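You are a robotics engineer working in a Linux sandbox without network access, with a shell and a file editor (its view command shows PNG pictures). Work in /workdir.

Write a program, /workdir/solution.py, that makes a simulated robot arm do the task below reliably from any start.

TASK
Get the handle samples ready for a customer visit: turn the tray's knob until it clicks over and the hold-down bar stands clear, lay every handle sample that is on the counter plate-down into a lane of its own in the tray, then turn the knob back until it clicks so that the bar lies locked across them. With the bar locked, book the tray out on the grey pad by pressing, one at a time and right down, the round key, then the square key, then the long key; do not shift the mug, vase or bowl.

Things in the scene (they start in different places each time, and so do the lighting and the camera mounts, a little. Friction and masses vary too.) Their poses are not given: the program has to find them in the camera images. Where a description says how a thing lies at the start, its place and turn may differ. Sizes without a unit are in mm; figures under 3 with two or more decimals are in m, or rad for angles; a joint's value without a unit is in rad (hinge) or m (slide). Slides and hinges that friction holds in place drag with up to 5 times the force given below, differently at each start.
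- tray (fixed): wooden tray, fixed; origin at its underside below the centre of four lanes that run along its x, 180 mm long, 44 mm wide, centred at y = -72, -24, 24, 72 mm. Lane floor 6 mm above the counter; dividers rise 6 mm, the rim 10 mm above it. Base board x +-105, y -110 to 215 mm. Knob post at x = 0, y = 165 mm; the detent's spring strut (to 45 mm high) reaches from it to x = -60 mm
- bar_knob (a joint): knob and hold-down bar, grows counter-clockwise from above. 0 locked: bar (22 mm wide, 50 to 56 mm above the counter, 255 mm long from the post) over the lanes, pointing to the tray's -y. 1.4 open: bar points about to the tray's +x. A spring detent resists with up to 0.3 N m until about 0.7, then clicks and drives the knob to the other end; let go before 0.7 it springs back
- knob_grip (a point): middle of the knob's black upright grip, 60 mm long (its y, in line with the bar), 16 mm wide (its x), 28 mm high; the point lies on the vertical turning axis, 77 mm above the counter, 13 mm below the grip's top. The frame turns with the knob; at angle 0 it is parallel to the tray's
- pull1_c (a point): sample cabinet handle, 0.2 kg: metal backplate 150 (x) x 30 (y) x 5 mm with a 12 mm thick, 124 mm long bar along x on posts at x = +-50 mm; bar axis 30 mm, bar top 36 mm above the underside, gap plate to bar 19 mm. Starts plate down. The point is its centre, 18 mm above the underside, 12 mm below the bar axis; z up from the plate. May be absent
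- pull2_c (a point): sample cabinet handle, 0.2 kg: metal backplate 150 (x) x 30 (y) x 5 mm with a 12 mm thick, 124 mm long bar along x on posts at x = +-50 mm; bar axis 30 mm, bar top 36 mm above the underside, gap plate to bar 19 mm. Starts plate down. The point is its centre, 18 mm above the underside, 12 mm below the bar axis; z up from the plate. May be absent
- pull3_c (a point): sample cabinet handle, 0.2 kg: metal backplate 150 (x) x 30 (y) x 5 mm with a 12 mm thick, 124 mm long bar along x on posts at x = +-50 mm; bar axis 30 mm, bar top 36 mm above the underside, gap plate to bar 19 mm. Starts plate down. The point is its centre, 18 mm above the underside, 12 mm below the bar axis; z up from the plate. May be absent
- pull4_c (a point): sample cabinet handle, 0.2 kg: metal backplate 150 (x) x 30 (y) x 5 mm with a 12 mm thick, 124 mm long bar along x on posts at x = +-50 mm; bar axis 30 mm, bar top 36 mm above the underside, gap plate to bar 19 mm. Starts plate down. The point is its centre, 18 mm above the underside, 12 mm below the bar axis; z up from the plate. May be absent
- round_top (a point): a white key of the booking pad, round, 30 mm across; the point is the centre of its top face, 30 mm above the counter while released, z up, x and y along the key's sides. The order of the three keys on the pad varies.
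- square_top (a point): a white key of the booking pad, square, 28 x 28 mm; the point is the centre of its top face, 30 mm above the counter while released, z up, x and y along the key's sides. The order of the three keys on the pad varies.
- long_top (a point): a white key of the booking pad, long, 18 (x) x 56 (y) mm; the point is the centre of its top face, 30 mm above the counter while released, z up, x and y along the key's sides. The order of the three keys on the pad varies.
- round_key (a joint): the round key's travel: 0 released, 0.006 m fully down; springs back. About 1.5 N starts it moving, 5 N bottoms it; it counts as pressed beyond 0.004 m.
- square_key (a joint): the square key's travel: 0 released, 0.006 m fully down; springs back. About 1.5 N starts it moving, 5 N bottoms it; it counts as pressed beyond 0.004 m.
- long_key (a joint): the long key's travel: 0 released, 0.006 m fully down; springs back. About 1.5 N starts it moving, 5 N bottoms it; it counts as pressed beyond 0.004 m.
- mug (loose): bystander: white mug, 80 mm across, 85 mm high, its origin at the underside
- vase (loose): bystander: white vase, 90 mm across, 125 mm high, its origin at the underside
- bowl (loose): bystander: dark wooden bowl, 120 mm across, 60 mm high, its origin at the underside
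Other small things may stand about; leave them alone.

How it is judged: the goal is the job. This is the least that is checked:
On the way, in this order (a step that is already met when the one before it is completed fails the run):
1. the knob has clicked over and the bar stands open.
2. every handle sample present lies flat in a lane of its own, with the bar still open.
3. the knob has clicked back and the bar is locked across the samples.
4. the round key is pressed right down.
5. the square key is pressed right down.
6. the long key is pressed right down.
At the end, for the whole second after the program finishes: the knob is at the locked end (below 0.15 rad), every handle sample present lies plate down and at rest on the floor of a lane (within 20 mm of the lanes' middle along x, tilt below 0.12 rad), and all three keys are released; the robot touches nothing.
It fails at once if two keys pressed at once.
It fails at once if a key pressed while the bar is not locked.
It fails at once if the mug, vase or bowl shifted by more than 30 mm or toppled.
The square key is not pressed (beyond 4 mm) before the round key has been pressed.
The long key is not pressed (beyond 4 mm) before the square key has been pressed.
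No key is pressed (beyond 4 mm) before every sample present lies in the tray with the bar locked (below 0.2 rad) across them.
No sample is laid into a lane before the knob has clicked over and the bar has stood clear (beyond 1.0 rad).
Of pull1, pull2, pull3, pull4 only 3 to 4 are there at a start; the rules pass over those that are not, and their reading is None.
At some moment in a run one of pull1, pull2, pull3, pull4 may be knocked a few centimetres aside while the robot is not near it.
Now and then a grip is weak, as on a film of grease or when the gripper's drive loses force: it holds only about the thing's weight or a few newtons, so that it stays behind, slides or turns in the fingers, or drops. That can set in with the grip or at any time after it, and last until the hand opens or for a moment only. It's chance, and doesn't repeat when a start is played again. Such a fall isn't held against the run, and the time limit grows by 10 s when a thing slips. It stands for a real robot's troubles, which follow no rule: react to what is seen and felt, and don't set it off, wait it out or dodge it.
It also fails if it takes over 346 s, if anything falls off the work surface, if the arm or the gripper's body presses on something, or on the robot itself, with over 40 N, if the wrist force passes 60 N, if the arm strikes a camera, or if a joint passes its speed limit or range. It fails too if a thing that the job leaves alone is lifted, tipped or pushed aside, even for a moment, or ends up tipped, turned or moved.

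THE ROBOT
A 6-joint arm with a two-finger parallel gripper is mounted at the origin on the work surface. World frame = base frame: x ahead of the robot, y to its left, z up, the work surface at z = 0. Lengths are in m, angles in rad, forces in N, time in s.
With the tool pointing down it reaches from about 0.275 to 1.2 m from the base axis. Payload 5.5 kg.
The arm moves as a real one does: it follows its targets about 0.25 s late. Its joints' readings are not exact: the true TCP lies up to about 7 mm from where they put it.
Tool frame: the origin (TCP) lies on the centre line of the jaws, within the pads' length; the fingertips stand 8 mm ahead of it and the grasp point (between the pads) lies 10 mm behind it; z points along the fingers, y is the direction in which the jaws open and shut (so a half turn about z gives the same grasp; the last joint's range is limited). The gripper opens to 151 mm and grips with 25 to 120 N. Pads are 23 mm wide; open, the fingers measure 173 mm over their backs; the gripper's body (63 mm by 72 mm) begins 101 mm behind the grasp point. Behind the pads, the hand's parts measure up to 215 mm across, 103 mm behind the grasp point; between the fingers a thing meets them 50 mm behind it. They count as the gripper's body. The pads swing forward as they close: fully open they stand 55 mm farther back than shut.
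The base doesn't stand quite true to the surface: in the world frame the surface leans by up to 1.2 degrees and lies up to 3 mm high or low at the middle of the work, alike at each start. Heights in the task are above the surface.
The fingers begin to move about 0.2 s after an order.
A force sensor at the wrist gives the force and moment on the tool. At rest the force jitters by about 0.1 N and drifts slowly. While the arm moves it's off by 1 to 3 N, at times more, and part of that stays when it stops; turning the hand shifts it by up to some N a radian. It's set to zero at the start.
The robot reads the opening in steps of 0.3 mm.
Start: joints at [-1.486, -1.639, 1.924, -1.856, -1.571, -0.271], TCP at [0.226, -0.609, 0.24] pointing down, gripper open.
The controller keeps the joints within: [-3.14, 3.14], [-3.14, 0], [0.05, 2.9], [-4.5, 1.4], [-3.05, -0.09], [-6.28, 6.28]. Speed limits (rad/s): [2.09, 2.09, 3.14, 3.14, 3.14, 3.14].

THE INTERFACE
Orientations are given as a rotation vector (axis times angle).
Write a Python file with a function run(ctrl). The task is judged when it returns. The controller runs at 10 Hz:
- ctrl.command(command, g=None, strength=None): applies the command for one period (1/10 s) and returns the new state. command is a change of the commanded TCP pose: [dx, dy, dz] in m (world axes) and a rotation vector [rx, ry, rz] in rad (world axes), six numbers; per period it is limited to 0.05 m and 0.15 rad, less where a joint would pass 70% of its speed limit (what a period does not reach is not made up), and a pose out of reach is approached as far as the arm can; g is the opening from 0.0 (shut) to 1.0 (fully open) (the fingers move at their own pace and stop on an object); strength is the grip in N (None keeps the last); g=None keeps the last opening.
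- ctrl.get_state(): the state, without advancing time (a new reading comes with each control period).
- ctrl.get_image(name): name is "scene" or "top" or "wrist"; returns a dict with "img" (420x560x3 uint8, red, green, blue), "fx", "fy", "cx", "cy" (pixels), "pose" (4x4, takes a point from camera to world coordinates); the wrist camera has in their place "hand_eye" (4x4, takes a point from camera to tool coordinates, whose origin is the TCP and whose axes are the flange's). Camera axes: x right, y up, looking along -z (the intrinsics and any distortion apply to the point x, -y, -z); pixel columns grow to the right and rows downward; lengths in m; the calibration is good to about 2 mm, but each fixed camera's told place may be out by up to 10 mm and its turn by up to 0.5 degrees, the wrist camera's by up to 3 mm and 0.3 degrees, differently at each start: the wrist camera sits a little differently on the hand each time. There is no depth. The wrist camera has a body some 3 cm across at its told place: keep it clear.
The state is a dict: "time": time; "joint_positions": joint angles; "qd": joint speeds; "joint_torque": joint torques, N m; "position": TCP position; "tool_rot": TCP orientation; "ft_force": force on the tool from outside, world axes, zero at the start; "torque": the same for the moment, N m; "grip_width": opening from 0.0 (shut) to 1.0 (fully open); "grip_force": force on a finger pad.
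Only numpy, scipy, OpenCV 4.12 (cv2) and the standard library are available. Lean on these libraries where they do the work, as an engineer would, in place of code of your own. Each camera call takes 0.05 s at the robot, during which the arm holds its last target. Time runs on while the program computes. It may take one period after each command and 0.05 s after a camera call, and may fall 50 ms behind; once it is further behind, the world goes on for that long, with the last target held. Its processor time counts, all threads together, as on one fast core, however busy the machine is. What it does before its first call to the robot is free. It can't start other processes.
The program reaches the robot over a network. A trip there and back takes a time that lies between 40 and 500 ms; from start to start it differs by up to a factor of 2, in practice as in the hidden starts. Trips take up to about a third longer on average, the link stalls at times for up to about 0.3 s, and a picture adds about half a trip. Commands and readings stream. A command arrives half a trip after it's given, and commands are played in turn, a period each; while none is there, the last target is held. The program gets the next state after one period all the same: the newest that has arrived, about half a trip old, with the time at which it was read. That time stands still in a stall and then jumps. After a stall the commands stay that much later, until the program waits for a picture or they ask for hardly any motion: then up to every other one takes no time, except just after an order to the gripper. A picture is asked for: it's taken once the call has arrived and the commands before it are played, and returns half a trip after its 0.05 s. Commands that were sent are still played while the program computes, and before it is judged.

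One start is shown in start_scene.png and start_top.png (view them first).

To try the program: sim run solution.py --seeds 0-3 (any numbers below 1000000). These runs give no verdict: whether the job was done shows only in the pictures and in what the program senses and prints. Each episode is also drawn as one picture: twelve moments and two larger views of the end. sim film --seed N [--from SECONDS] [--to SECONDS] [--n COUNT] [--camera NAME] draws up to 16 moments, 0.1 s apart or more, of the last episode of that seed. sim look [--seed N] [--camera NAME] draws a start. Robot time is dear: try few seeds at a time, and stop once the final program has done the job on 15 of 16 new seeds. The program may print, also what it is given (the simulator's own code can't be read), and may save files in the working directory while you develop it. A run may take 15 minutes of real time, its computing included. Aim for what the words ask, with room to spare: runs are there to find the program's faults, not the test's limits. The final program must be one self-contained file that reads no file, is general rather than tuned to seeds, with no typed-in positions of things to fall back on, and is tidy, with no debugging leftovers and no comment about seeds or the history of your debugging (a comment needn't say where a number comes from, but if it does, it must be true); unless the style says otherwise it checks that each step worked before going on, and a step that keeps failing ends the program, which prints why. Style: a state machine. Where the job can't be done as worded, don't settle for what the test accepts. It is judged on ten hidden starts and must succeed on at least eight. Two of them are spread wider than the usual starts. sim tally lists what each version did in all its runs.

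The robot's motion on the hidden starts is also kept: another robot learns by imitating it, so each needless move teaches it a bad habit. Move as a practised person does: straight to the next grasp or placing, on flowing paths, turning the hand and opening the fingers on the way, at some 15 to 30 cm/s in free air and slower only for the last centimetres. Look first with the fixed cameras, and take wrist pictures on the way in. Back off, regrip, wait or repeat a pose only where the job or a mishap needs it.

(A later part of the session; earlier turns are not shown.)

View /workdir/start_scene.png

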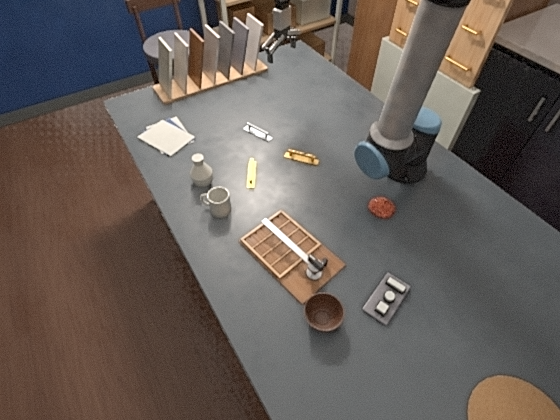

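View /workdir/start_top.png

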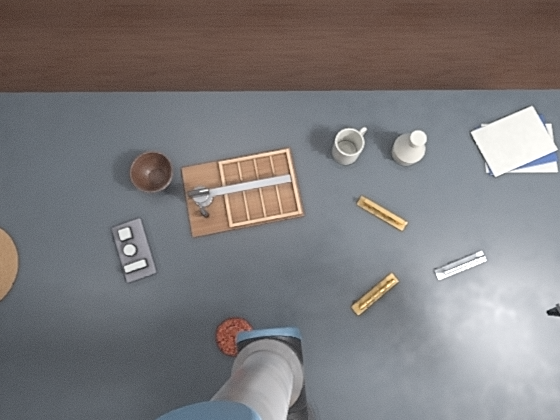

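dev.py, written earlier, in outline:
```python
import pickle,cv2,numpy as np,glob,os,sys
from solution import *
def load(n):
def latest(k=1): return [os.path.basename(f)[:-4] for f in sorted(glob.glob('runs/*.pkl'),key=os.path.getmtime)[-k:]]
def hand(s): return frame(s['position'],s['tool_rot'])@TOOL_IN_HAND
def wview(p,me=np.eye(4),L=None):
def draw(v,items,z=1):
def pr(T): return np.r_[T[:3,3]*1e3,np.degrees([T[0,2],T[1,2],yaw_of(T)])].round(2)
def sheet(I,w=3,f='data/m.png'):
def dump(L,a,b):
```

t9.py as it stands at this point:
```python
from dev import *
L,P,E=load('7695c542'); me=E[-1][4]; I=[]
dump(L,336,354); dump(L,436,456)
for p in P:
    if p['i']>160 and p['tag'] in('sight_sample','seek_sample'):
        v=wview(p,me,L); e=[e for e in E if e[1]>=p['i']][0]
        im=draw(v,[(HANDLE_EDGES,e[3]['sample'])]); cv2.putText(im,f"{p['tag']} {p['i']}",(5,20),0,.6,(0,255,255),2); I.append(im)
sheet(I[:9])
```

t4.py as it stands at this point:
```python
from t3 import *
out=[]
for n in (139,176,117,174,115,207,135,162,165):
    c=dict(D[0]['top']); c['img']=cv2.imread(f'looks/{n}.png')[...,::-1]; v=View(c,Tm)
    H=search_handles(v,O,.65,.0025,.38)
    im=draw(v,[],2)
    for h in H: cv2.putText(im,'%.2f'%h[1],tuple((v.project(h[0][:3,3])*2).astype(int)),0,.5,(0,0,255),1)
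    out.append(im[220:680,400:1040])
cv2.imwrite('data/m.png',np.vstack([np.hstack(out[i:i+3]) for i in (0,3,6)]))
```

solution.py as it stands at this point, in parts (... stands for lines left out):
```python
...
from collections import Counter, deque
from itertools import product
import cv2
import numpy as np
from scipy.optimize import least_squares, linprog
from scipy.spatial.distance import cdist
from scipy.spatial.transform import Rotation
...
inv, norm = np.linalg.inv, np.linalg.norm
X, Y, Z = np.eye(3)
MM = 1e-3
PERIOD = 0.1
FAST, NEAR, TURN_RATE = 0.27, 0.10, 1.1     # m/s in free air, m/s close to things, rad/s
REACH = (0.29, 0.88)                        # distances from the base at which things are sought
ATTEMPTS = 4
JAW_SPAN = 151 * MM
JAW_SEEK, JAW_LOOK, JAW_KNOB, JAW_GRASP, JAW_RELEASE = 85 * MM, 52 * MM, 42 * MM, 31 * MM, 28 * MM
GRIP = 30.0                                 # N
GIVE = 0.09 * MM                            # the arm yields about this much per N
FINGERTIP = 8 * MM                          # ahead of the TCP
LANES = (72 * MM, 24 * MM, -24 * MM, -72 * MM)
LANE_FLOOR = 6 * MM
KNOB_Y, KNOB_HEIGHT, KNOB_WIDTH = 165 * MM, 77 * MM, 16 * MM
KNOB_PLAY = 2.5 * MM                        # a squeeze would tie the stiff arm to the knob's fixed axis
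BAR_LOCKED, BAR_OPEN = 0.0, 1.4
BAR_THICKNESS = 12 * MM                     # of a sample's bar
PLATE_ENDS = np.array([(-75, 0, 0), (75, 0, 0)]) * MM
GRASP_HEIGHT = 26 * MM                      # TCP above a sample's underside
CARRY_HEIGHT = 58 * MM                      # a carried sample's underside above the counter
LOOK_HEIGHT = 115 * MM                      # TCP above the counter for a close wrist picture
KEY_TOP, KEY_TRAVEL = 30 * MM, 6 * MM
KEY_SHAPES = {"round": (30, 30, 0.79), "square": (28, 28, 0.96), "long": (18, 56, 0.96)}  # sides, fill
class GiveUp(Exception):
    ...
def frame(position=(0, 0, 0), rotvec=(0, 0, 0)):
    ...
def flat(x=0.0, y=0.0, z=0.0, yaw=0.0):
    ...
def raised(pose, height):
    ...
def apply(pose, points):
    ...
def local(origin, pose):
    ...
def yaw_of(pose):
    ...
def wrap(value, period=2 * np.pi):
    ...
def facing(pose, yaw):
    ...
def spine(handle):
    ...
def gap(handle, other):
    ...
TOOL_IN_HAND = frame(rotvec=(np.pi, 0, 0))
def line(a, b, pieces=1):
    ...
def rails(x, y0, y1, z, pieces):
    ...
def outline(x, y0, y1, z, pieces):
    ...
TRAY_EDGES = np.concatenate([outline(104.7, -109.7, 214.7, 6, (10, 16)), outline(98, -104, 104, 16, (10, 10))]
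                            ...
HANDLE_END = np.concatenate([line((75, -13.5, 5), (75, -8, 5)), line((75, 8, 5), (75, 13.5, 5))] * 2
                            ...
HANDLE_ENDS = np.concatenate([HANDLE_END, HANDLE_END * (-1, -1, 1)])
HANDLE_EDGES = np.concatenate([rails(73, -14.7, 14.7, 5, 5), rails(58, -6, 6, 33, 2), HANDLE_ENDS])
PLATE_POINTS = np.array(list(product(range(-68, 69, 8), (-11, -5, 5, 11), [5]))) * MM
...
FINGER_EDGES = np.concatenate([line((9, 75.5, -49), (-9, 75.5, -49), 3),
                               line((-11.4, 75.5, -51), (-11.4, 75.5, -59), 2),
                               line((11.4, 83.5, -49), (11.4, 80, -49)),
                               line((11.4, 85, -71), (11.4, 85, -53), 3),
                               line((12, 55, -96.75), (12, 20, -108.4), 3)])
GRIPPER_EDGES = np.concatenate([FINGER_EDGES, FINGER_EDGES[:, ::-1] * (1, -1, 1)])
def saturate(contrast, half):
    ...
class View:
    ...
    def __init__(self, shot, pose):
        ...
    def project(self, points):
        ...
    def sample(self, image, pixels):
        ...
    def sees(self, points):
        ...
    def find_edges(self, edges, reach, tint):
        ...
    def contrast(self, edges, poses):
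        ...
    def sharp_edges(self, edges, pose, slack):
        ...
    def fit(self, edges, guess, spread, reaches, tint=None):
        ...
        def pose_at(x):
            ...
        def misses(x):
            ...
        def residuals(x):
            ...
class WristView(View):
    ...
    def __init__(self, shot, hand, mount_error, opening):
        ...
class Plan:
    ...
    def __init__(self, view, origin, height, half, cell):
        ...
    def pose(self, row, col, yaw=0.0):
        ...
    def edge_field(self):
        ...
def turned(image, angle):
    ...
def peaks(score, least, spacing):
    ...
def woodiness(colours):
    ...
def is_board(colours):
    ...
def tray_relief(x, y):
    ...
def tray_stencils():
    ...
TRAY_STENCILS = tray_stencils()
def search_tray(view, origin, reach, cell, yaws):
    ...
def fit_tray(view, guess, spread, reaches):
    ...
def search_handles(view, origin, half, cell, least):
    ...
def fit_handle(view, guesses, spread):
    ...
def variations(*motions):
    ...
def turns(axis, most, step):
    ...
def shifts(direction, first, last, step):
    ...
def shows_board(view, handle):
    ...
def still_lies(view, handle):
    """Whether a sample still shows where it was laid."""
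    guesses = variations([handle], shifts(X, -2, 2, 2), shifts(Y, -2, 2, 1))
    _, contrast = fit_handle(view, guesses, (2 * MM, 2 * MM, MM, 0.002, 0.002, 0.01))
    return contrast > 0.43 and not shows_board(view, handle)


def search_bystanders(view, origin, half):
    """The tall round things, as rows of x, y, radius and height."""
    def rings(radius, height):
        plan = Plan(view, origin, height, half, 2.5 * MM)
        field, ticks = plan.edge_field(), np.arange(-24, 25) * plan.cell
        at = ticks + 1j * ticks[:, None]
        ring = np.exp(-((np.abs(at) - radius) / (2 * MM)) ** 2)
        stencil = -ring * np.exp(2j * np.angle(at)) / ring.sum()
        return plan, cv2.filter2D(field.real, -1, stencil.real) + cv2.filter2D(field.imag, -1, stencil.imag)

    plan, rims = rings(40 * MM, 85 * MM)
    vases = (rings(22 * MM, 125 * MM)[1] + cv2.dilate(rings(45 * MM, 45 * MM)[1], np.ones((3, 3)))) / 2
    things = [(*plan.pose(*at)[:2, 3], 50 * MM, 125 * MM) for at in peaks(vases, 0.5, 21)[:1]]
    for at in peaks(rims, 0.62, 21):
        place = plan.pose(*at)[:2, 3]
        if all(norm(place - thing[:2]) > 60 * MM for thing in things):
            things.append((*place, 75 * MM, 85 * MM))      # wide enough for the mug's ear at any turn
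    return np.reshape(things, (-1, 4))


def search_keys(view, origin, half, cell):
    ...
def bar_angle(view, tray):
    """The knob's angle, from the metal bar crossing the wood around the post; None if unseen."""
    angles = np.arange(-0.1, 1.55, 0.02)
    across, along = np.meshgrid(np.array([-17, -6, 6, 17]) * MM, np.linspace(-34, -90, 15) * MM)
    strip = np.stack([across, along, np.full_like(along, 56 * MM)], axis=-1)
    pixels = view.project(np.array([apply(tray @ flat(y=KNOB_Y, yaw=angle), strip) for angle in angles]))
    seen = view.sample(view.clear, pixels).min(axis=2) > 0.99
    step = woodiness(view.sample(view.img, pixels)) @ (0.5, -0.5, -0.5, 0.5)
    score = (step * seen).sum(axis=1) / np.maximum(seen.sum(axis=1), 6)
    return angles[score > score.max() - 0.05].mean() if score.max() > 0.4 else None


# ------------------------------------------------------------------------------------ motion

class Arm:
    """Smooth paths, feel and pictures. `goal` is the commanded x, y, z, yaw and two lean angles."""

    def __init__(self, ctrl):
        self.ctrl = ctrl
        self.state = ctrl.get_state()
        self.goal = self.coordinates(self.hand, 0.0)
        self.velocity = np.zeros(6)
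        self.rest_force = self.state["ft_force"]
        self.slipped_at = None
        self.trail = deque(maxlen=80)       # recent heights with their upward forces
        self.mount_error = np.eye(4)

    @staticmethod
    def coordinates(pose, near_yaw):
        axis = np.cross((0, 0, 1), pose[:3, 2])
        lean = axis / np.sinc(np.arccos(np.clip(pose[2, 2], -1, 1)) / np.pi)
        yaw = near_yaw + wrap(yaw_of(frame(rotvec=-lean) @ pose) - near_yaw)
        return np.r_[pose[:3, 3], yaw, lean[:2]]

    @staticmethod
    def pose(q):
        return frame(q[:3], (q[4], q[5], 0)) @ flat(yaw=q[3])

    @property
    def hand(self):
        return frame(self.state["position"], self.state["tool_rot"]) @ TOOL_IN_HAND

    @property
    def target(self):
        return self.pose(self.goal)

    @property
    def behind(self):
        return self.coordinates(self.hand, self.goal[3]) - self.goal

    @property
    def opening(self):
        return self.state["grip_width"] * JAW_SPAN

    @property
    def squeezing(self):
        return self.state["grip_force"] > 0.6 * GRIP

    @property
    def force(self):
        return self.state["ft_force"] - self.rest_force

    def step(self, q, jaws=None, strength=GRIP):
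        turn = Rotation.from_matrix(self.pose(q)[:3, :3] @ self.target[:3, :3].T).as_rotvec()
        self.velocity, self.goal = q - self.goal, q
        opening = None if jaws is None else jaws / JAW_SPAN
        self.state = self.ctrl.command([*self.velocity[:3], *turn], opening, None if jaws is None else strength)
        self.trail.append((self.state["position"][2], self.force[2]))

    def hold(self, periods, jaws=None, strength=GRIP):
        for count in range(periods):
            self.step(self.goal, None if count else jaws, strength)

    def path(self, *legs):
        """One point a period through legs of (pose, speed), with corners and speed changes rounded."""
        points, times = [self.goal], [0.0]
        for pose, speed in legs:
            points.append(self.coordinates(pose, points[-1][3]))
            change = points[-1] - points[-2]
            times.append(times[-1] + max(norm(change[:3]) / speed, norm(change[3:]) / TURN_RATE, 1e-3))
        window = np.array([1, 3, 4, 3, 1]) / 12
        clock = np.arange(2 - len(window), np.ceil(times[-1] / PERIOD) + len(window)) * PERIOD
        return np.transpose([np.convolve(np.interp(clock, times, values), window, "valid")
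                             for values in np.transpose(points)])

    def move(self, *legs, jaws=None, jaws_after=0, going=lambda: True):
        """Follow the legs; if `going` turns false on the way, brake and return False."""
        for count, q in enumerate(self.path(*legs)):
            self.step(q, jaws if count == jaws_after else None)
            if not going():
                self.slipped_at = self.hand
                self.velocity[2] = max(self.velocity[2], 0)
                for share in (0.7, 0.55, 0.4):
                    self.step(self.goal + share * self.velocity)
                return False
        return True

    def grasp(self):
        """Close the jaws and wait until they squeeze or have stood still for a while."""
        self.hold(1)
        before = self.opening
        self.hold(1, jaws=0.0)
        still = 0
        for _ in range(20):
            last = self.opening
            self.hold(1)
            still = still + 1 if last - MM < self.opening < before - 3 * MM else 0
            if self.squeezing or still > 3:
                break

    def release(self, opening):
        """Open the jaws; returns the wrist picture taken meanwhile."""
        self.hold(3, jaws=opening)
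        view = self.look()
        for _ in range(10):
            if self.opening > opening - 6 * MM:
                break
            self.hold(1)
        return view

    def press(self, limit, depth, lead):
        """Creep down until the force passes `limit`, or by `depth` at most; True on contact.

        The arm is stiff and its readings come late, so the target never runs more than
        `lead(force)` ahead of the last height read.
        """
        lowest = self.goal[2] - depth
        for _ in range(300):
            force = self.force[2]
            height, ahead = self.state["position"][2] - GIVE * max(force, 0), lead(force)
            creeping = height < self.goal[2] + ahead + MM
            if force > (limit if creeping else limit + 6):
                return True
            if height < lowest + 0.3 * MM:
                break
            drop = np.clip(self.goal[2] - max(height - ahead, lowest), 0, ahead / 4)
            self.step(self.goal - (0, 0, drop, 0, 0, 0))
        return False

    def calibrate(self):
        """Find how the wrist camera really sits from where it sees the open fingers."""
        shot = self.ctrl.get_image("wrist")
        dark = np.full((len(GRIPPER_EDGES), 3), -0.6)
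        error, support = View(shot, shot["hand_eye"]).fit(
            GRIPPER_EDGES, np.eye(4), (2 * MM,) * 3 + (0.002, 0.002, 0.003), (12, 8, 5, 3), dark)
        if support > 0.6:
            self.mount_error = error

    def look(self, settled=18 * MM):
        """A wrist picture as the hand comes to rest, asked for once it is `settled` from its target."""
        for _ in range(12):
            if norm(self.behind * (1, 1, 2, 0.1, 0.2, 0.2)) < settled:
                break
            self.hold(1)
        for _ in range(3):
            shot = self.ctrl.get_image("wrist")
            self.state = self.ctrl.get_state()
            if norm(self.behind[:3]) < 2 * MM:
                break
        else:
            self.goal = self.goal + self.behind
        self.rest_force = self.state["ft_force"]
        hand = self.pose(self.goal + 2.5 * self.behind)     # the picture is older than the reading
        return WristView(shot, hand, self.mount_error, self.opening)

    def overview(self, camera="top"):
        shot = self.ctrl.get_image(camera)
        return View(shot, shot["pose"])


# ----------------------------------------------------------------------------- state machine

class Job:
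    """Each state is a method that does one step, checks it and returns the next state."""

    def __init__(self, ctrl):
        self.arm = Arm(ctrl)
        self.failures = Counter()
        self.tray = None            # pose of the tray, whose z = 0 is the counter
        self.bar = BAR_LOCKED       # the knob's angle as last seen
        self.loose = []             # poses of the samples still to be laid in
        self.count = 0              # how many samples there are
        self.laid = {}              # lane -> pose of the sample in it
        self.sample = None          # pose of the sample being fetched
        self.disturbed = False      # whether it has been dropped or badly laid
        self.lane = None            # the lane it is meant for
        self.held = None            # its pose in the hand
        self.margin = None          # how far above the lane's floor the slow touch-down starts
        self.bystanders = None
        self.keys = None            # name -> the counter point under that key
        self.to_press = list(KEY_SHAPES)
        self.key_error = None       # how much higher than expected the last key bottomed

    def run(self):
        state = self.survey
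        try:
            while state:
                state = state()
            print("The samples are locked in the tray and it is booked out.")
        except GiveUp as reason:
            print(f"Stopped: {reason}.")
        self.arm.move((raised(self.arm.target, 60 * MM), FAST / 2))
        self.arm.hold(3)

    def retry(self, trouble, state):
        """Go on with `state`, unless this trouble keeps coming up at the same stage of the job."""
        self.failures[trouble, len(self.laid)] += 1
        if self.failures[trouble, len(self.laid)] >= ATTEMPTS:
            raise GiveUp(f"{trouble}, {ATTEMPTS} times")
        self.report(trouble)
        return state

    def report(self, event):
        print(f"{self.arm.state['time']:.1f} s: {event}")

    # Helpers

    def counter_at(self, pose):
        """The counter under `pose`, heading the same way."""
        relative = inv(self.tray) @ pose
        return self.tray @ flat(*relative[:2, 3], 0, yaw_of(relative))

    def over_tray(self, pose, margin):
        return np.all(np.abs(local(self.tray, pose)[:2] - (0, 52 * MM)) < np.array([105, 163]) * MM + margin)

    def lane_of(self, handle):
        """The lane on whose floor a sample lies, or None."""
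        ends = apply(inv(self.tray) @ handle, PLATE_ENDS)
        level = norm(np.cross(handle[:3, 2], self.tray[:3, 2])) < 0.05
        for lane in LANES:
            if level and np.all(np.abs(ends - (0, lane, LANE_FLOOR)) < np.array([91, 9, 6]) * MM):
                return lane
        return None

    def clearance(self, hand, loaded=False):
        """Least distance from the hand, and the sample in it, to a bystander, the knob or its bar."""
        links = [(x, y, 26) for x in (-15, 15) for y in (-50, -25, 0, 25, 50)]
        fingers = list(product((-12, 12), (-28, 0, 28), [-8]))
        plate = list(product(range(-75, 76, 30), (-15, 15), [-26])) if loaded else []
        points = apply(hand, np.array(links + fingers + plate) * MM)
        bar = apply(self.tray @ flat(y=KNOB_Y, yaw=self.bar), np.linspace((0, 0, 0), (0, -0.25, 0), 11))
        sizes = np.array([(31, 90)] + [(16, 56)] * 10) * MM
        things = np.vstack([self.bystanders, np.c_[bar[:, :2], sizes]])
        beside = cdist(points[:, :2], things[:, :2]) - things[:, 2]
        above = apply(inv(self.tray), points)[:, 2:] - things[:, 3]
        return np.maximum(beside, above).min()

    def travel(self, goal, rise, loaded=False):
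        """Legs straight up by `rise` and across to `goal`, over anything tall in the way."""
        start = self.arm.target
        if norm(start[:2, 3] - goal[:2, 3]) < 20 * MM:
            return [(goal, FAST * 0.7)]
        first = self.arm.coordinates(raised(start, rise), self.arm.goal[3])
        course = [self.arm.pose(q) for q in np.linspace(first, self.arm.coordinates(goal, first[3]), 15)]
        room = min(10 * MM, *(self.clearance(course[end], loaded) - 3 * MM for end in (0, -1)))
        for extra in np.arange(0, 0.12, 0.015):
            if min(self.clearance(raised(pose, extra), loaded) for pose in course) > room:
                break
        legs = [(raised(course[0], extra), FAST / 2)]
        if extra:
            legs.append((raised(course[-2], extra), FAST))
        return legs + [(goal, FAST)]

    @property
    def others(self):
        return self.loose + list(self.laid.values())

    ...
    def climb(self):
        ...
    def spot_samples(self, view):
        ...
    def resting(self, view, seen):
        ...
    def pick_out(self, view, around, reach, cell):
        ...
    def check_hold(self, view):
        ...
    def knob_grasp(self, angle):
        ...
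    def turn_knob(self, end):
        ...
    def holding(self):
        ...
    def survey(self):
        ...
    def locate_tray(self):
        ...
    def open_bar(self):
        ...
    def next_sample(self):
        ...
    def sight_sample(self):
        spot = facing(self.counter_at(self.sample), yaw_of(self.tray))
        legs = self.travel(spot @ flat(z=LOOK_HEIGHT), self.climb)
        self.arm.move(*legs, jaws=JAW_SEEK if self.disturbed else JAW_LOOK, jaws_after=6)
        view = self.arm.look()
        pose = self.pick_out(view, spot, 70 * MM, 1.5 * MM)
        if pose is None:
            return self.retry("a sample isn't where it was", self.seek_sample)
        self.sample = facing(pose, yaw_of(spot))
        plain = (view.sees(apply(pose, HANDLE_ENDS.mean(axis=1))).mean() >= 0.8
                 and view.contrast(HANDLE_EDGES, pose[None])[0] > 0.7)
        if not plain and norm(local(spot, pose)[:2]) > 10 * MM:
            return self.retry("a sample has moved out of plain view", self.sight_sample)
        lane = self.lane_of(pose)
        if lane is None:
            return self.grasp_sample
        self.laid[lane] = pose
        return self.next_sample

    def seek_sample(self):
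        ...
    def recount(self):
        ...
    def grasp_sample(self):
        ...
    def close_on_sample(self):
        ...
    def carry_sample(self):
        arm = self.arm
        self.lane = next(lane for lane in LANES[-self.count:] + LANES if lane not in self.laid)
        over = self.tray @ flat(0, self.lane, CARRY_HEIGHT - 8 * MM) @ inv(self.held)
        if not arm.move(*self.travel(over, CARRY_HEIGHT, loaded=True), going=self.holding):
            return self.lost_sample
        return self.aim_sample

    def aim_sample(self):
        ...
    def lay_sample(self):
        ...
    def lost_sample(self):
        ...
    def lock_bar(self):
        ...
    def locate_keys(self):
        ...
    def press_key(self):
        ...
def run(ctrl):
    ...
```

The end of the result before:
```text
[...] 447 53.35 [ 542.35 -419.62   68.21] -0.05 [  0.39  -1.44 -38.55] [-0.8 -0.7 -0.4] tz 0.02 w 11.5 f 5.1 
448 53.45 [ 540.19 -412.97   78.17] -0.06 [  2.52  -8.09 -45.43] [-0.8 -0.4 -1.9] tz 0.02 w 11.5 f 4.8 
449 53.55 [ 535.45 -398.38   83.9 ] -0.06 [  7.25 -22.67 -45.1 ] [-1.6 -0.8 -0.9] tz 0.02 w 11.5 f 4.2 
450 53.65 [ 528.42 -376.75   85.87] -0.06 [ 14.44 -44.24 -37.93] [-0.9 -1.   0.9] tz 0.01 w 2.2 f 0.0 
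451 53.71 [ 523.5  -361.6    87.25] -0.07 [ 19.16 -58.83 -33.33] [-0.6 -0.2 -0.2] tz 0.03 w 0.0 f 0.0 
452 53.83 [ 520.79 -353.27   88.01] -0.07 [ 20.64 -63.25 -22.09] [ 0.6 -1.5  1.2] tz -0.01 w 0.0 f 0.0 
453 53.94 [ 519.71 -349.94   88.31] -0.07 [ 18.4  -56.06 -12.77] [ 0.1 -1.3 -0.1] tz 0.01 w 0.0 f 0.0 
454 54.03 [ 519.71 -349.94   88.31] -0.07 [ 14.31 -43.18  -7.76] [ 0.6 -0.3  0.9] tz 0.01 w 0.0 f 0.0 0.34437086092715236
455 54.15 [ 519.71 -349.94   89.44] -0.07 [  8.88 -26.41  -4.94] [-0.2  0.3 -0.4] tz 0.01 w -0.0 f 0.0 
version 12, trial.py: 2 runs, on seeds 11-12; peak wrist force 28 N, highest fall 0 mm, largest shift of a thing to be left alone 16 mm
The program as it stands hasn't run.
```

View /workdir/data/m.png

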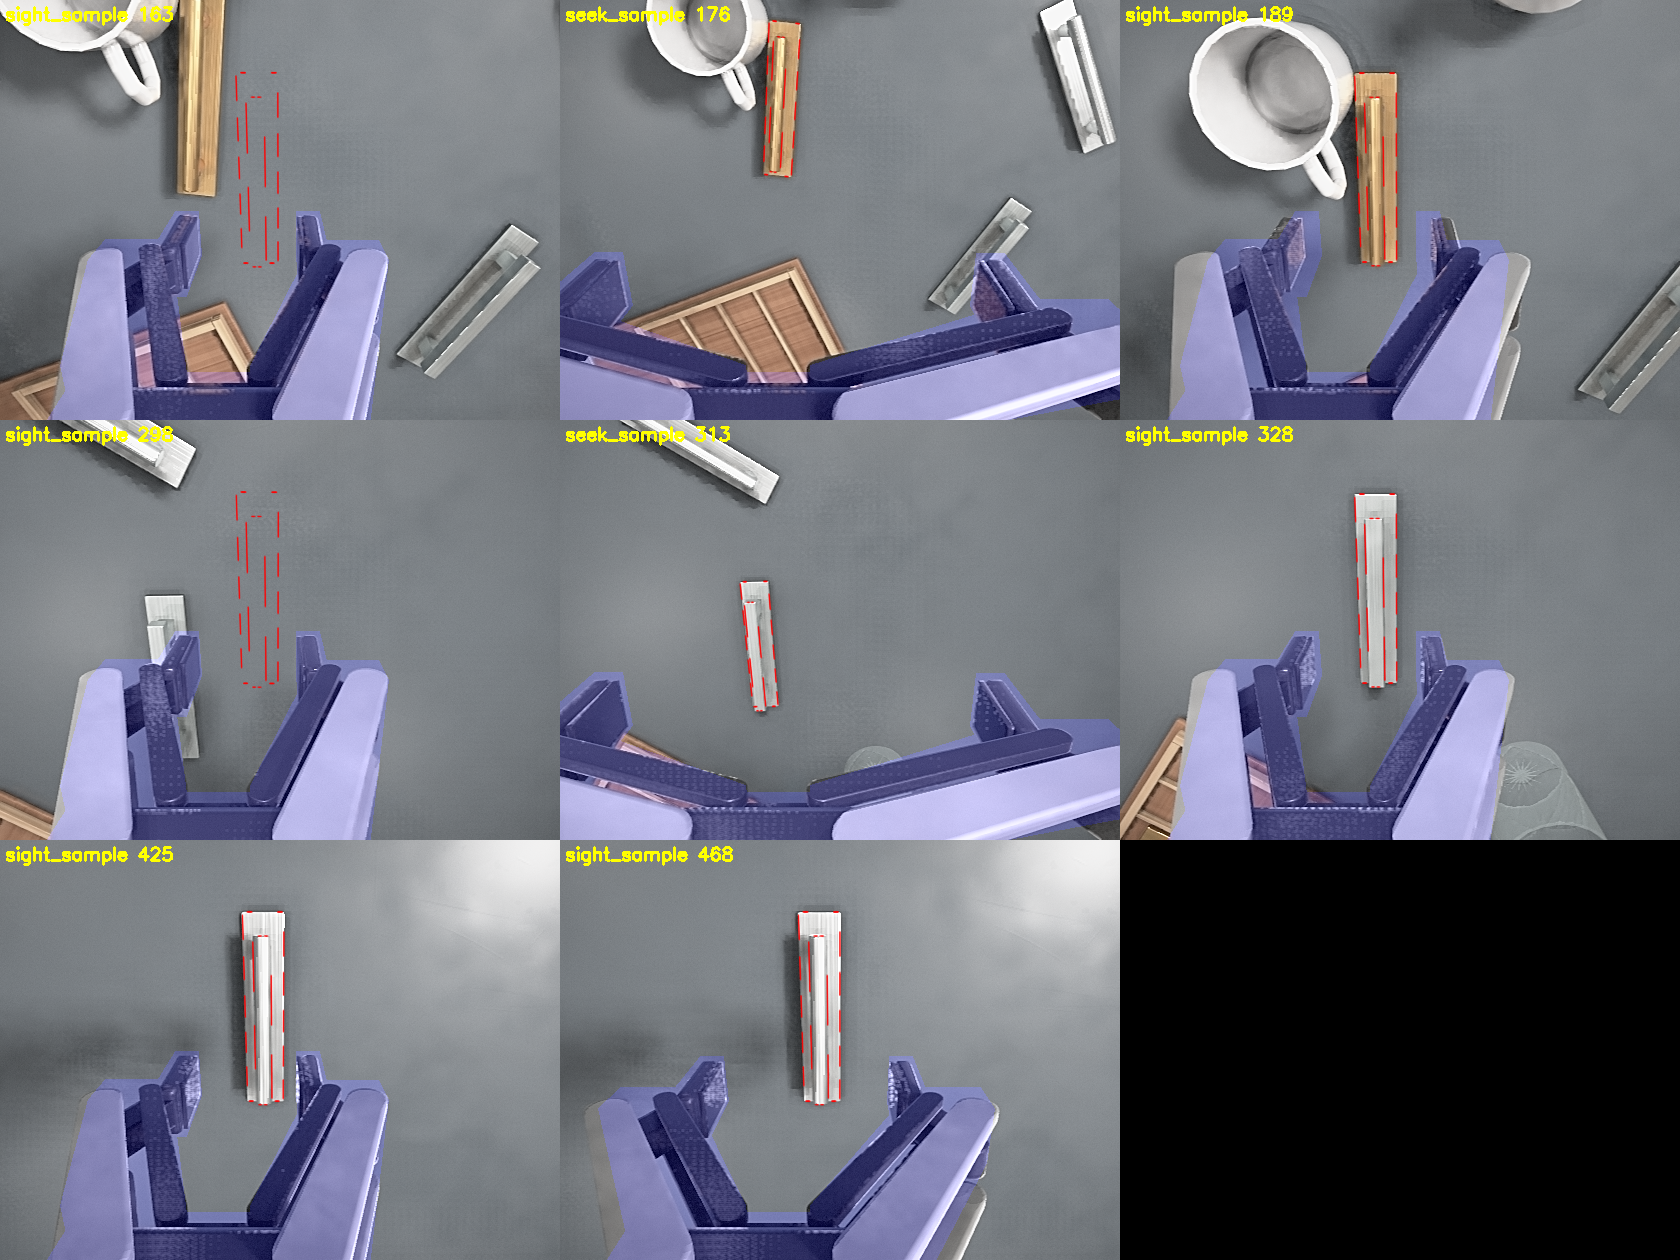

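```bash
cd /workdir && cat > t9.py <<'E'
from dev import *
L,P,E=load('7695c542'); me=E[-1][4]; I=[]
print([(e[0],e[1],round(e[2],1)) for e in E][:14]); print(E[2][3]['bystanders']*1e3)
for p in P:
    if p['i'] in (163,176,189):
        v=wview(p,me,L); j=Job.__new__(Job); vars(j).update(E[3][3]); o=j.counter_at(flat(*j.bystanders[1,:2]))
        plan=Plan(v,o,.085,.1,.001); field,t=plan.edge_field(),np.arange(-50,51)*plan.cell; at=t+1j*t[:,None]
        ring=np.exp(-((np.abs(at)-.039)/.002)**2); st=-ring*np.exp(2j*np.angle(at))/ring.sum()
        sc=cv2.filter2D(field.real,-1,st.real)+cv2.filter2D(field.imag,-1,st.imag); print(p['i'],sc.max(),pr(plan.pose(*np.unravel_index(sc.argmax(),sc.shape))))
dump(L,196,222)
E
OMP_NUM_THREADS=1 python t9.py; sim film --seed 12 --camera scene --from 0 --to 30 --n 16;  python - <<'E'
import cv2,numpy as np,glob,os
f=max(glob.glob('pics/part_*_12.png'),key=os.path.getmtime); a=cv2.imread(f)
I=[cv2.resize(a[r*225+70:r*225+135,c*300+85:c*300+165],None,fx=4,fy=4,interpolation=cv2.INTER_CUBIC) for r in range(4) for c in range(4)]
cv2.imwrite('data/m.png',np.vstack([np.hstack(I[i:i+4]) for i in range(0,16,4)]))
E
```

View /workdir/data/m.png

```text
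[('survey', 0, 0.0), ('locate_tray', 0, 1.7), ('open_bar', 40, 6.1), ('open_bar', 91, 12.1), ('next_sample', 137, 17.1), ('sight_sample', 137, 17.1), ('seek_sample', 163, 20.2), ('sight_sample', 176, 22.0), ('grasp_sample', 189, 23.8), ('close_on_sample', 201, 25.0), ('carry_sample', 209, 25.8), ('aim_sample', 230, 27.9), ('lay_sample', 233, 28.6), ('next_sample', 271, 32.8)]
[[ 737.21 -329.27   50.    125.  ]
 [ 754.71 -151.77   75.     85.  ]]
163 0.25580865 [ 756.73 -149.82    4.48    0.27   -0.62    0.  ]
176 0.4940762 [ 756.73 -148.82    4.49    0.27   -0.62    0.  ]
189 0.80769145 [ 756.73 -148.82    4.49    0.27   -0.62    0.  ]
196 24.57 [ 644.15 -139.44   42.35] -0.62 [13.29 -9.97 53.69] [-0.5  0.2  1.3] tz 0.01 w 31.0 f 0.0 
197 24.68 [ 644.12 -139.36   35.12] -0.62 [ 8.52 -6.47 49.  ] [ 0.1 -0.1  1.5] tz 0.02 w 31.0 f 0.0 
198 24.77 [ 644.11 -139.31   31.04] -0.62 [ 5.2  -4.04 42.56] [-0.6  1.2  0.5] tz 0.01 w 31.0 f 0.0 
199 24.83 [ 644.1  -139.3    29.64] -0.62 [ 3.48 -2.76 36.53] [-1.2  1.7 -0. ] tz 0.02 w 31.0 f 0.0 
200 24.96 [ 644.1  -139.3    29.45] -0.62 [ 1.63 -1.31 23.94] [-0.4  1.2 -1.4] tz 0.01 w 31.0 f 0.0 
201 25.06 [ 644.1  -139.3    29.45] -0.62 [ 0.74 -0.64 15.18] [-1.3 -0.1 -0.7] tz 0.01 w 31.0 f 0.0 
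202 25.18 [ 644.1  -139.3    29.45] -0.62 [ 0.25 -0.26  7.82] [-0.5  0.9 -1. ] tz 0.01 w 31.0 f 0.0 0.0
203 25.27 [ 644.1  -139.3    29.45] -0.62 [ 0.03 -0.09  4.  ] [-0.6 -0.  -0.6] tz 0.01 w 31.0 f 0.0 
204 25.36 [ 644.1  -139.3    29.45] -0.62 [ 0.   -0.05  2.22] [-0.5 -0.5 -0.5] tz 0.02 w 31.0 f 0.0 
205 25.48 [ 644.1  -139.3    29.45] -0.62 [-0.03 -0.    0.92] [-0.8 -0.2  0. ] tz 0.02 w 31.0 f 0.0 
206 25.57 [ 644.1  -139.3    29.45] -0.62 [-0.02 -0.02  0.46] [-0.4  0.1 -0. ] tz 0.01 w 26.0 f 0.0 
207 25.66 [ 644.1  -139.3    29.45] -0.62 [-0.03 -0.02  0.22] [-3.  -1.5  5.4] tz -0.02 w 11.5 f 5.4 
208 25.77 [ 644.1  -139.3    29.45] -0.62 [ 0.34 -0.16  0.51] [-2.9  1.2  8. ] tz -0.00 w 9.5 f 30.4 
209 25.82 [ 644.1  -139.3    30.58] -0.62 [ 0.35 -0.18 -0.58] [-3.   1.5  8.7] tz -0.00 w 9.5 f 30.5 
210 25.97 [ 644.1  -139.3    35.08] -0.62 [ 0.33 -0.17 -5.11] [-3.6  1.6  9.5] tz 0.00 w 9.5 f 30.6 
211 26.07 [ 644.1  -139.3    44.08] -0.62 [  0.36  -0.17 -14.13] [-3.3  1.5  9.1] tz 0.03 w 9.5 f 30.6 
212 26.17 [ 644.1  -139.3    56.45] -0.62 [  0.34  -0.17 -26.43] [-0.3  0.1  3.2] tz -0.00 w 9.5 f 29.8 
213 26.27 [ 642.9  -138.27   69.15] -0.62 [  1.04  -0.97 -38.56] [-0.7  0.1 -2.1] tz 0.01 w 9.5 f 29.8 
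214 26.36 [ 637.58 -133.72   79.08] -0.61 [  6.17  -5.41 -46.29] [-1.3  0.3 -3.1] tz 0.01 w 9.5 f 29.9 
215 26.48 [ 625.92 -123.76   84.78] -0.59 [ 17.8  -15.36 -45.25] [-0.5  0.1 -3.2] tz 0.01 w 9.5 f 29.9 
216 26.57 [ 608.63 -108.97   86.69] -0.55 [ 35.03 -30.09 -39.04] [-0.4 -0.2 -2.9] tz 0.00 w 9.5 f 29.9 
217 26.66 [588.62 -91.86  86.79] -0.51 [ 54.32 -46.54 -29.61] [ 0.1 -0.1 -1.2] tz -0.04 w 9.5 f 29.9 
218 26.77 [568.09 -74.32  86.54] -0.47 [ 71.29 -61.06 -18.37] [ 1.2 -1.  -2.2] tz -0.06 w 9.5 f 30.0 
219 26.87 [547.57 -56.77  86.3 ] -0.43 [ 84.29 -72.08 -10.1 ] [ 1.3 -2.1 -1.4] tz -0.05 w 9.5 f 30.0 
220 26.98 [527.05 -39.23  86.05] -0.39 [ 91.58 -78.09  -4.12] [ 0.4 -1.3 -1.9] tz 0.01 w 9.5 f 29.9 
221 27.07 [506.53 -21.68  85.81] -0.35 [ 97.47 -82.98  -1.21] [ 0.8 -0.6 -1.2] tz -0.00 w 9.5 f 29.9 
picture: /workdir/pics/part_3_12.png
```

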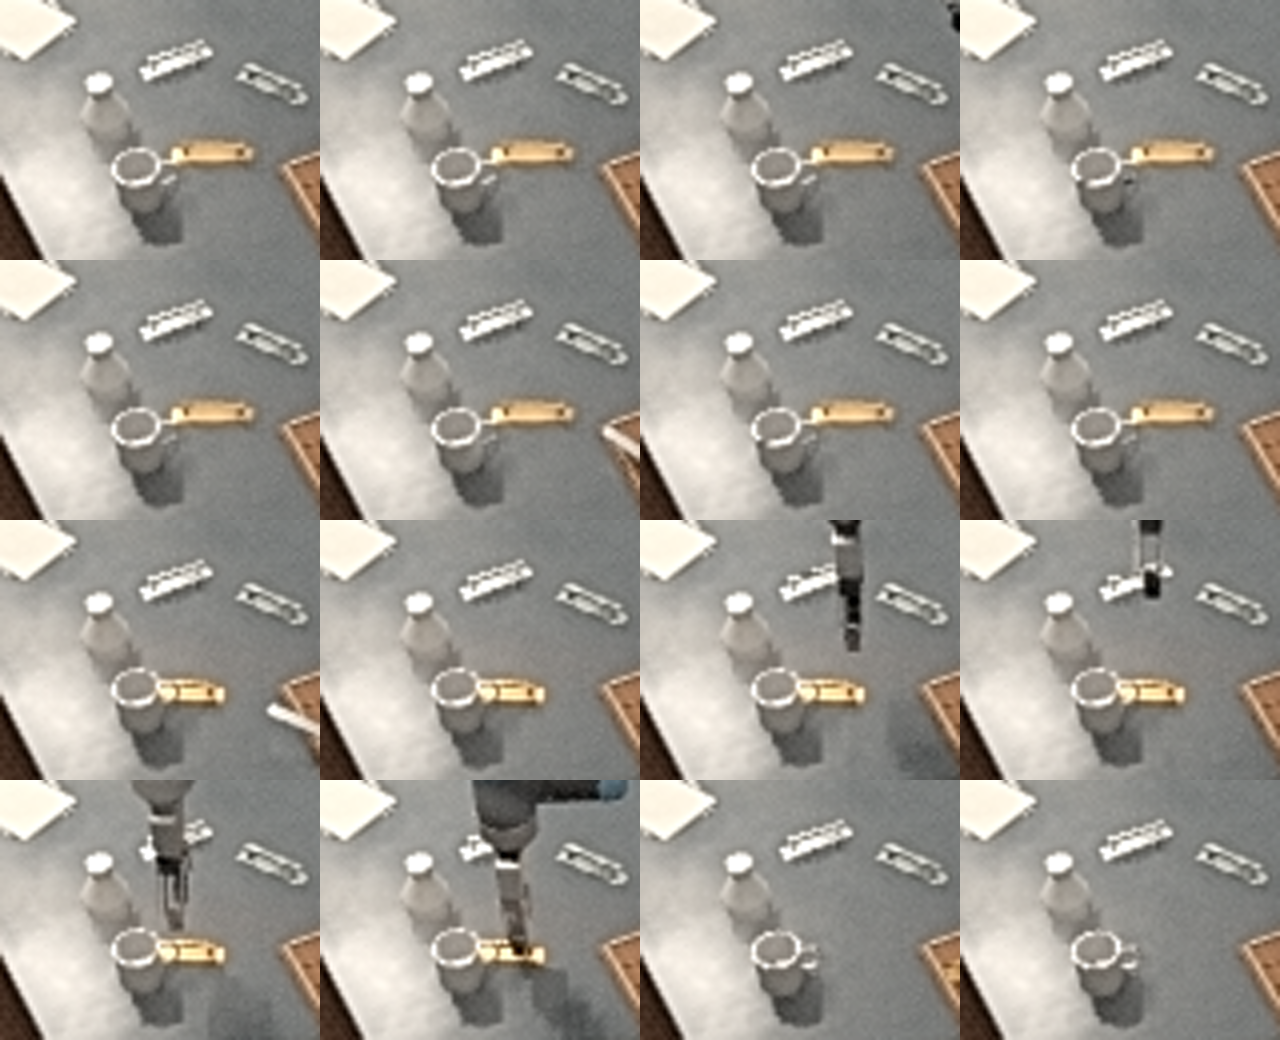

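```bash
cd /workdir && cat > dif.py <<'E'
from dev import *
I=[]
for n,f in zip(sys.argv[1::2],sys.argv[2::2]):
    L,P,E=load(n); a=P[0]['img'][...,::-1]; b=cv2.resize(cv2.imread(f'pics/{f}.png')[675:,600:],(560,420),interpolation=cv2.INTER_AREA)
    I+=[a,b,np.dstack([a[...,1],a[...,1],b[...,1]])]
sheet(I)
E
python dif.py 7695c578 film_47_11 7695c542 film_47_12
```

View /workdir/data/m.png

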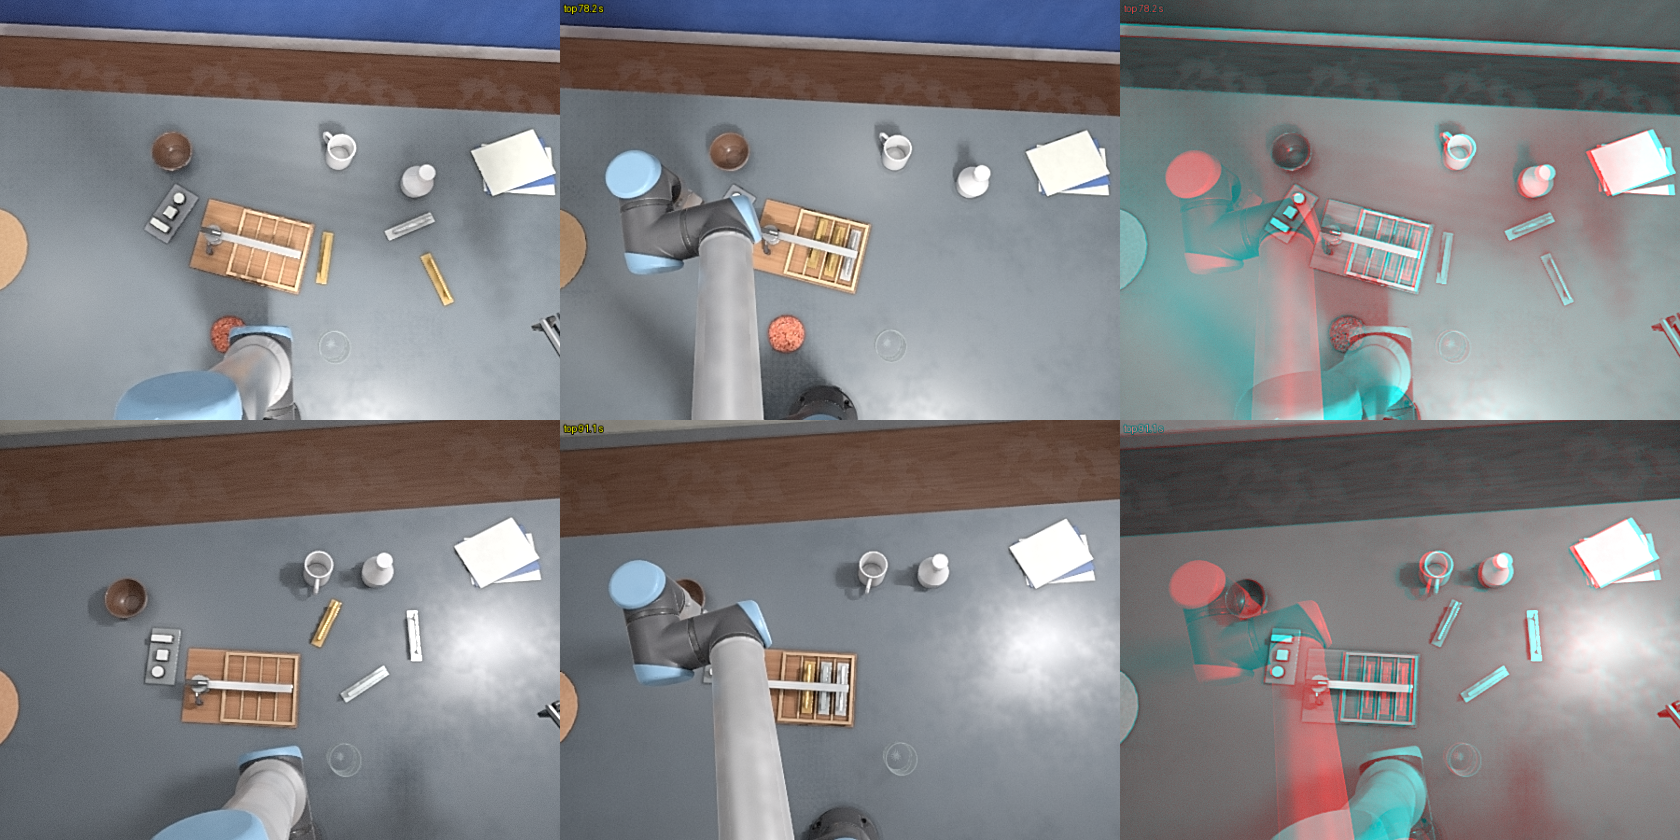

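```bash
cd /workdir && python -c "
import cv2;print(cv2.imread('pics/film_47_12.png').shape)"; cat > dif.py <<'E'
from dev import *
I=[]
for n,f in zip(sys.argv[1::2],sys.argv[2::2]):
    L,P,E=load(n); a=np.ascontiguousarray(P[0]['img'][...,::-1]); b=cv2.imread(f'pics/{f}.png')[675:,600:]
    s=cv2.SIFT_create(contrastThreshold=.01); (k1,d1),(k2,d2)=s.detectAndCompute(a,None),s.detectAndCompute(b,None)
    m=[x for x,y in cv2.BFMatcher().knnMatch(d1,d2,k=2) if x.distance<.7*y.distance]
    A,_=cv2.estimateAffine2D(np.float32([k2[x.trainIdx].pt for x in m]),np.float32([k1[x.queryIdx].pt for x in m]),ransacReprojThreshold=1); print(A.round(3))
    b=cv2.warpAffine(b,A,(560,420)); I+=[cv2.resize(np.dstack([a[...,1],a[...,1],b[...,1]])[80:400],None,fx=2.5,fy=2.5,interpolation=cv2.INTER_CUBIC)]
sheet(I,1)
E
python dif.py 7695c578 film_47_11 7695c542 film_47_12
```

View /workdir/data/m.png

```text
(1125, 1200, 3)
[[ 0.94 -0.    1.02]
 [-0.    0.94 -2.38]]
[[ 0.94  0.    0.28]
 [-0.    0.94 -1.6 ]]
```

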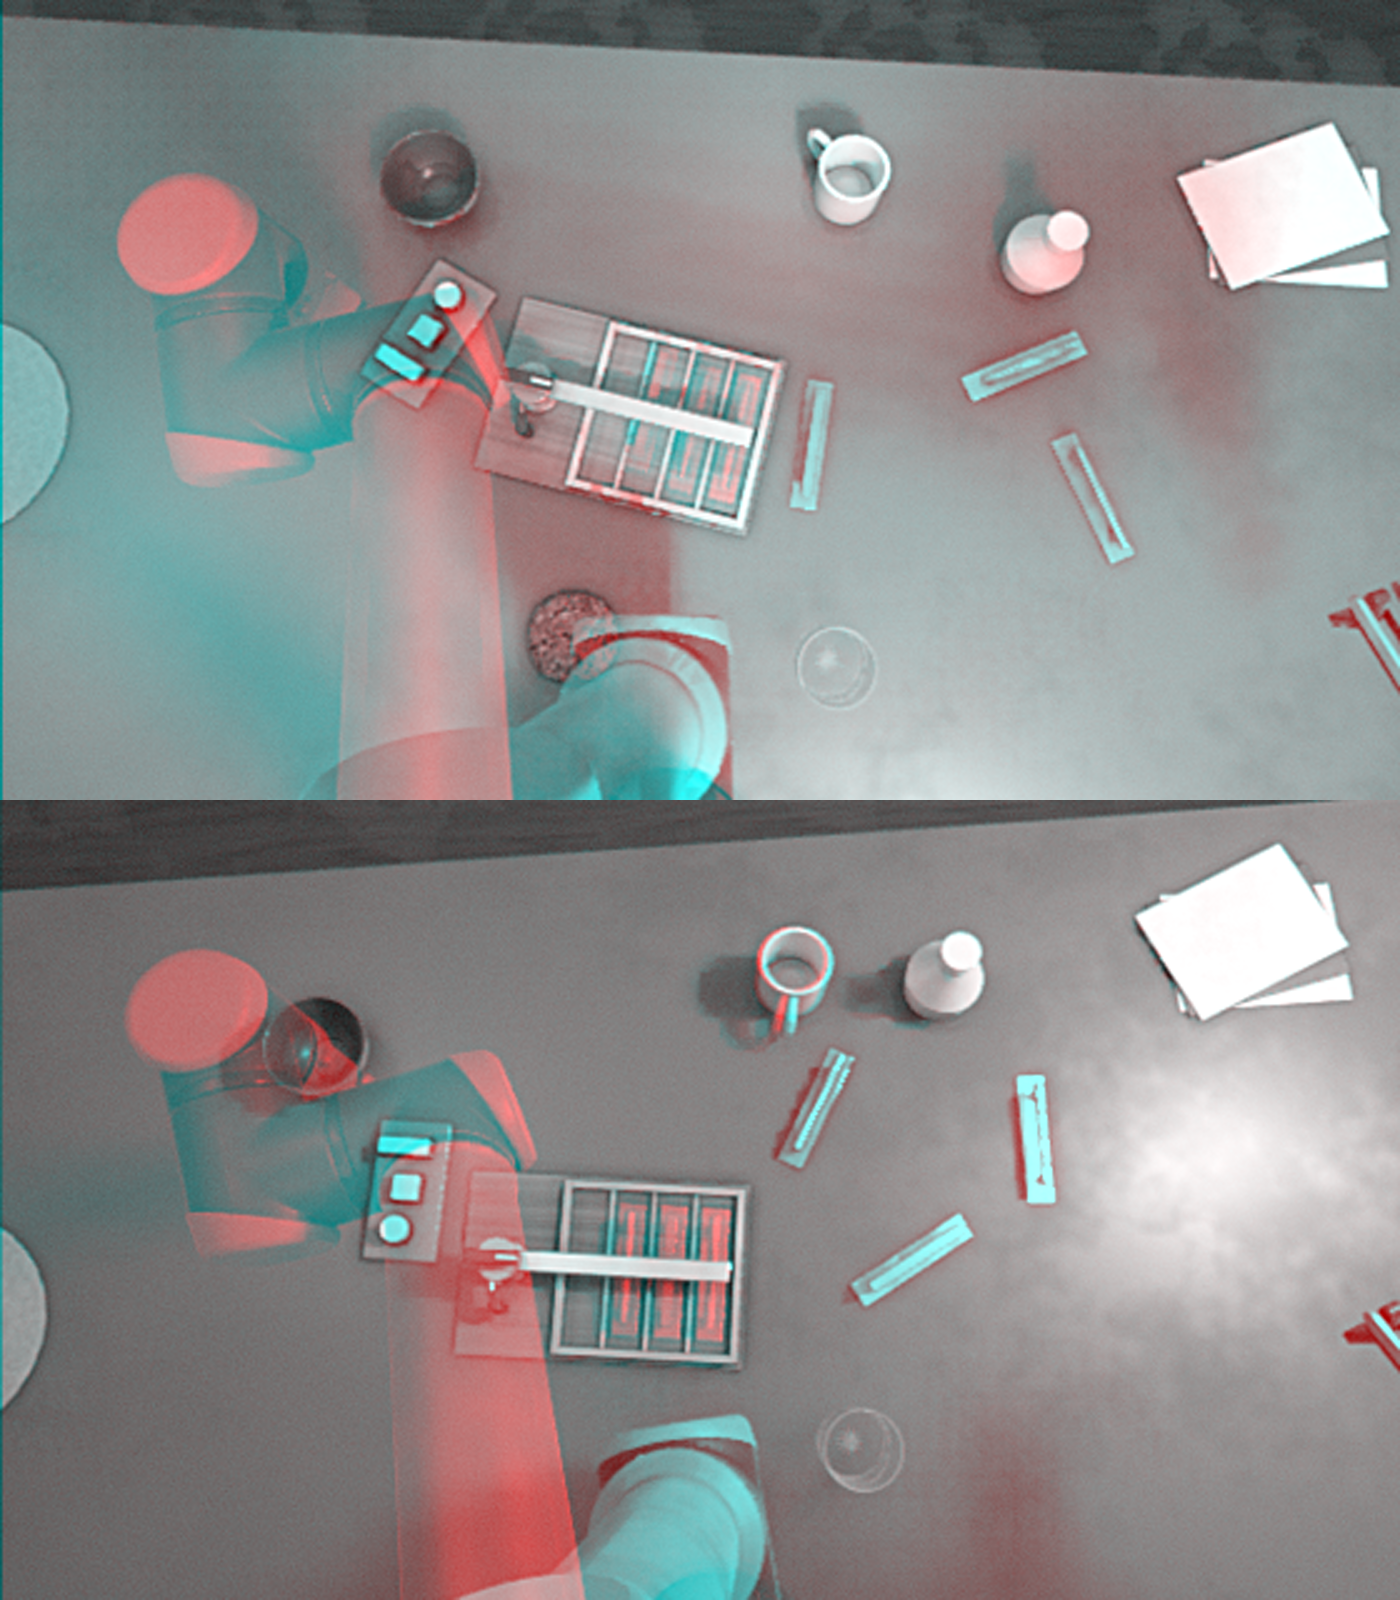

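```bash
cd /workdir && python - <<'E'
s=open('solution.py').read()
def rep(a,b):
    global s
    assert s.count(a)==1,(a,s.count(a)); s=s.replace(a,b)
rep("room = min(10 * MM, *(self.clearance(course[end], loaded) - 3 * MM for end in (0, -1)))","room = min(10 * MM, self.clearance(goal, loaded) - 3 * MM)")
rep('''"""The tall round things, as rows of x, y, radius and height."""''','''"""The tall round things, as rows of x, y and the radius and height to keep out of."""''')
rep("50 * MM, 125 * MM) for at","50 * MM, 135 * MM) for at")
rep("75 * MM, 85 * MM))      # wide","75 * MM, 95 * MM))      # wide")
rep('''    @property
    def others(self):''','''    def draw_clear(self):
        """Slide the held sample out from under a mug's ear or a vase's belly before it is lifted."""
        for *centre, radius, _ in self.bystanders:
            away = min(spine(self.sample) - centre, key=norm)
            overlap = radius + 15 * MM - norm(away)
            if overlap > 8 * MM:
                self.arm.move((flat(*away / norm(away) * min(overlap, 15 * MM), 3 * MM) @ self.arm.target, NEAR))

    @property
    def others(self):''')
rep('''        if not arm.move(*self.travel(over,''','''        self.draw_clear()
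        if not arm.move(*self.travel(over,''')
rep("self.pick_out(view, spot, 70 * MM, 1.5 * MM)","self.pick_out(view, spot, 80 * MM, 1.5 * MM)")
open('solution.py','w').write(s)
E
cat solution.py harness.py hook_knob.py > trial.py; sim run trial.py --seeds 12; OMP_NUM_THREADS=1 python ana.py 1; sim tally | tail -2
```

```text
seed 12: ran (84.08 s, 1.55 s of it while the program computed)
  peaks (forces smoothed over 0.04 s; joint_speed as a share of its limit): {'wrist_N': 30.89, 'joint_speed': 0.35}
  printed:
    log 78035455
    11.8 s: the bar didn't open
    19.7 s: a sample has moved out of plain view
    33.6 s: a sample isn't where it was
    64.6 s: the bar didn't lock
    The samples are locked in the tray and it is booked out.
seed 12 drawn, picture: /workdir/pics/film_48_12.png
1 run
===== 78035455 82.5 s pics 22
survey             0 1.7s F1
locate_tray        0 4.4s F3 [425.59  43.17   7.86   0.03  -0.62  -7.55] [ 2.24 -6.67] 0.71 [ 1.31 -0.47 -1.17]
open_bar          40 5.8s F14 -0.009999999999999988
open_bar          90 4.9s F13 1.4000000000000001
sight_sample     135 3.0s F3 [ 668.44 -157.29    0.92   -0.01   -0.64  -35.75] [-58.22 -41.56  -4.62] 0.77
sight_sample     160 1.5s F2 [ 668.04 -156.65    4.      0.04   -0.64  -35.57] [-0.72  0.32  3.07] 0.8
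close_on_sample  182 0.7s F10
carry_sample     189 0.0s F10
draw_clear       189 3.3s F10
aim_sample       222 0.8s F3 [ 30.     0.   -24.95   0.     0.     0.  ] 0.62 m1.3 [] empty [(1.0, 64), (1.0, 66), (1.0, 72)]
lay_sample       226 3.2s F13 touch -0.5 (0.06, 72)
sight_sample     254 3.2s F3 [ 384.74 -359.22    4.58    0.03   -0.62  117.  ] [-0.  0.  0.] 0.0
seek_sample      281 1.8s F3
sight_sample     294 1.9s F2 [ 413.68 -258.81    3.81   -0.06   -0.61  -61.98] [ 0.62 -0.3  -0.09] 0.85
close_on_sample  320 0.8s F13
carry_sample     328 0.0s F13
draw_clear       328 1.9s F13
aim_sample       347 0.7s F3 [  0.     0.   -26.33   0.     0.     0.  ] 0.74 m1.3 [(0.02, 52)] empty [(1.0, 67), (1.0, 53)]
lay_sample       350 3.5s F19 touch -1.6 (0.0, 69)
sight_sample     381 3.3s F4 [ 542.84 -420.85    2.49   -0.05   -0.32   -2.95] [-0.81  4.12 -0.25] 0.89
close_on_sample  421 0.8s F10
carry_sample     429 0.0s F10
draw_clear       429 2.4s F10
aim_sample       453 0.9s F4 [  0.     0.   -25.85   0.     0.     0.  ] 0.73 m1.3 [(0.03, 67), (0.0, 52)] empty [(1.0, 70)]
lay_sample       457 3.8s F16 touch -2.3 (0.0, 69)
lock_bar         491 6.9s F17 1.4200000000000002
lock_bar         552 4.9s F10 1.1102230246251566e-17
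locate_keys      597 2.2s F2 span 96.3
press_key        614 4.1s F28 -1.2
press_key        655 3.0s F30 -1.4
press_key        685 3.8s F30 -1.4
version 13, trial.py: 1 runs, on seeds 12; peak wrist force 31 N, highest fall 0 mm, largest shift of a thing to be left alone 1 mm
The program as it stands hasn't run.
```

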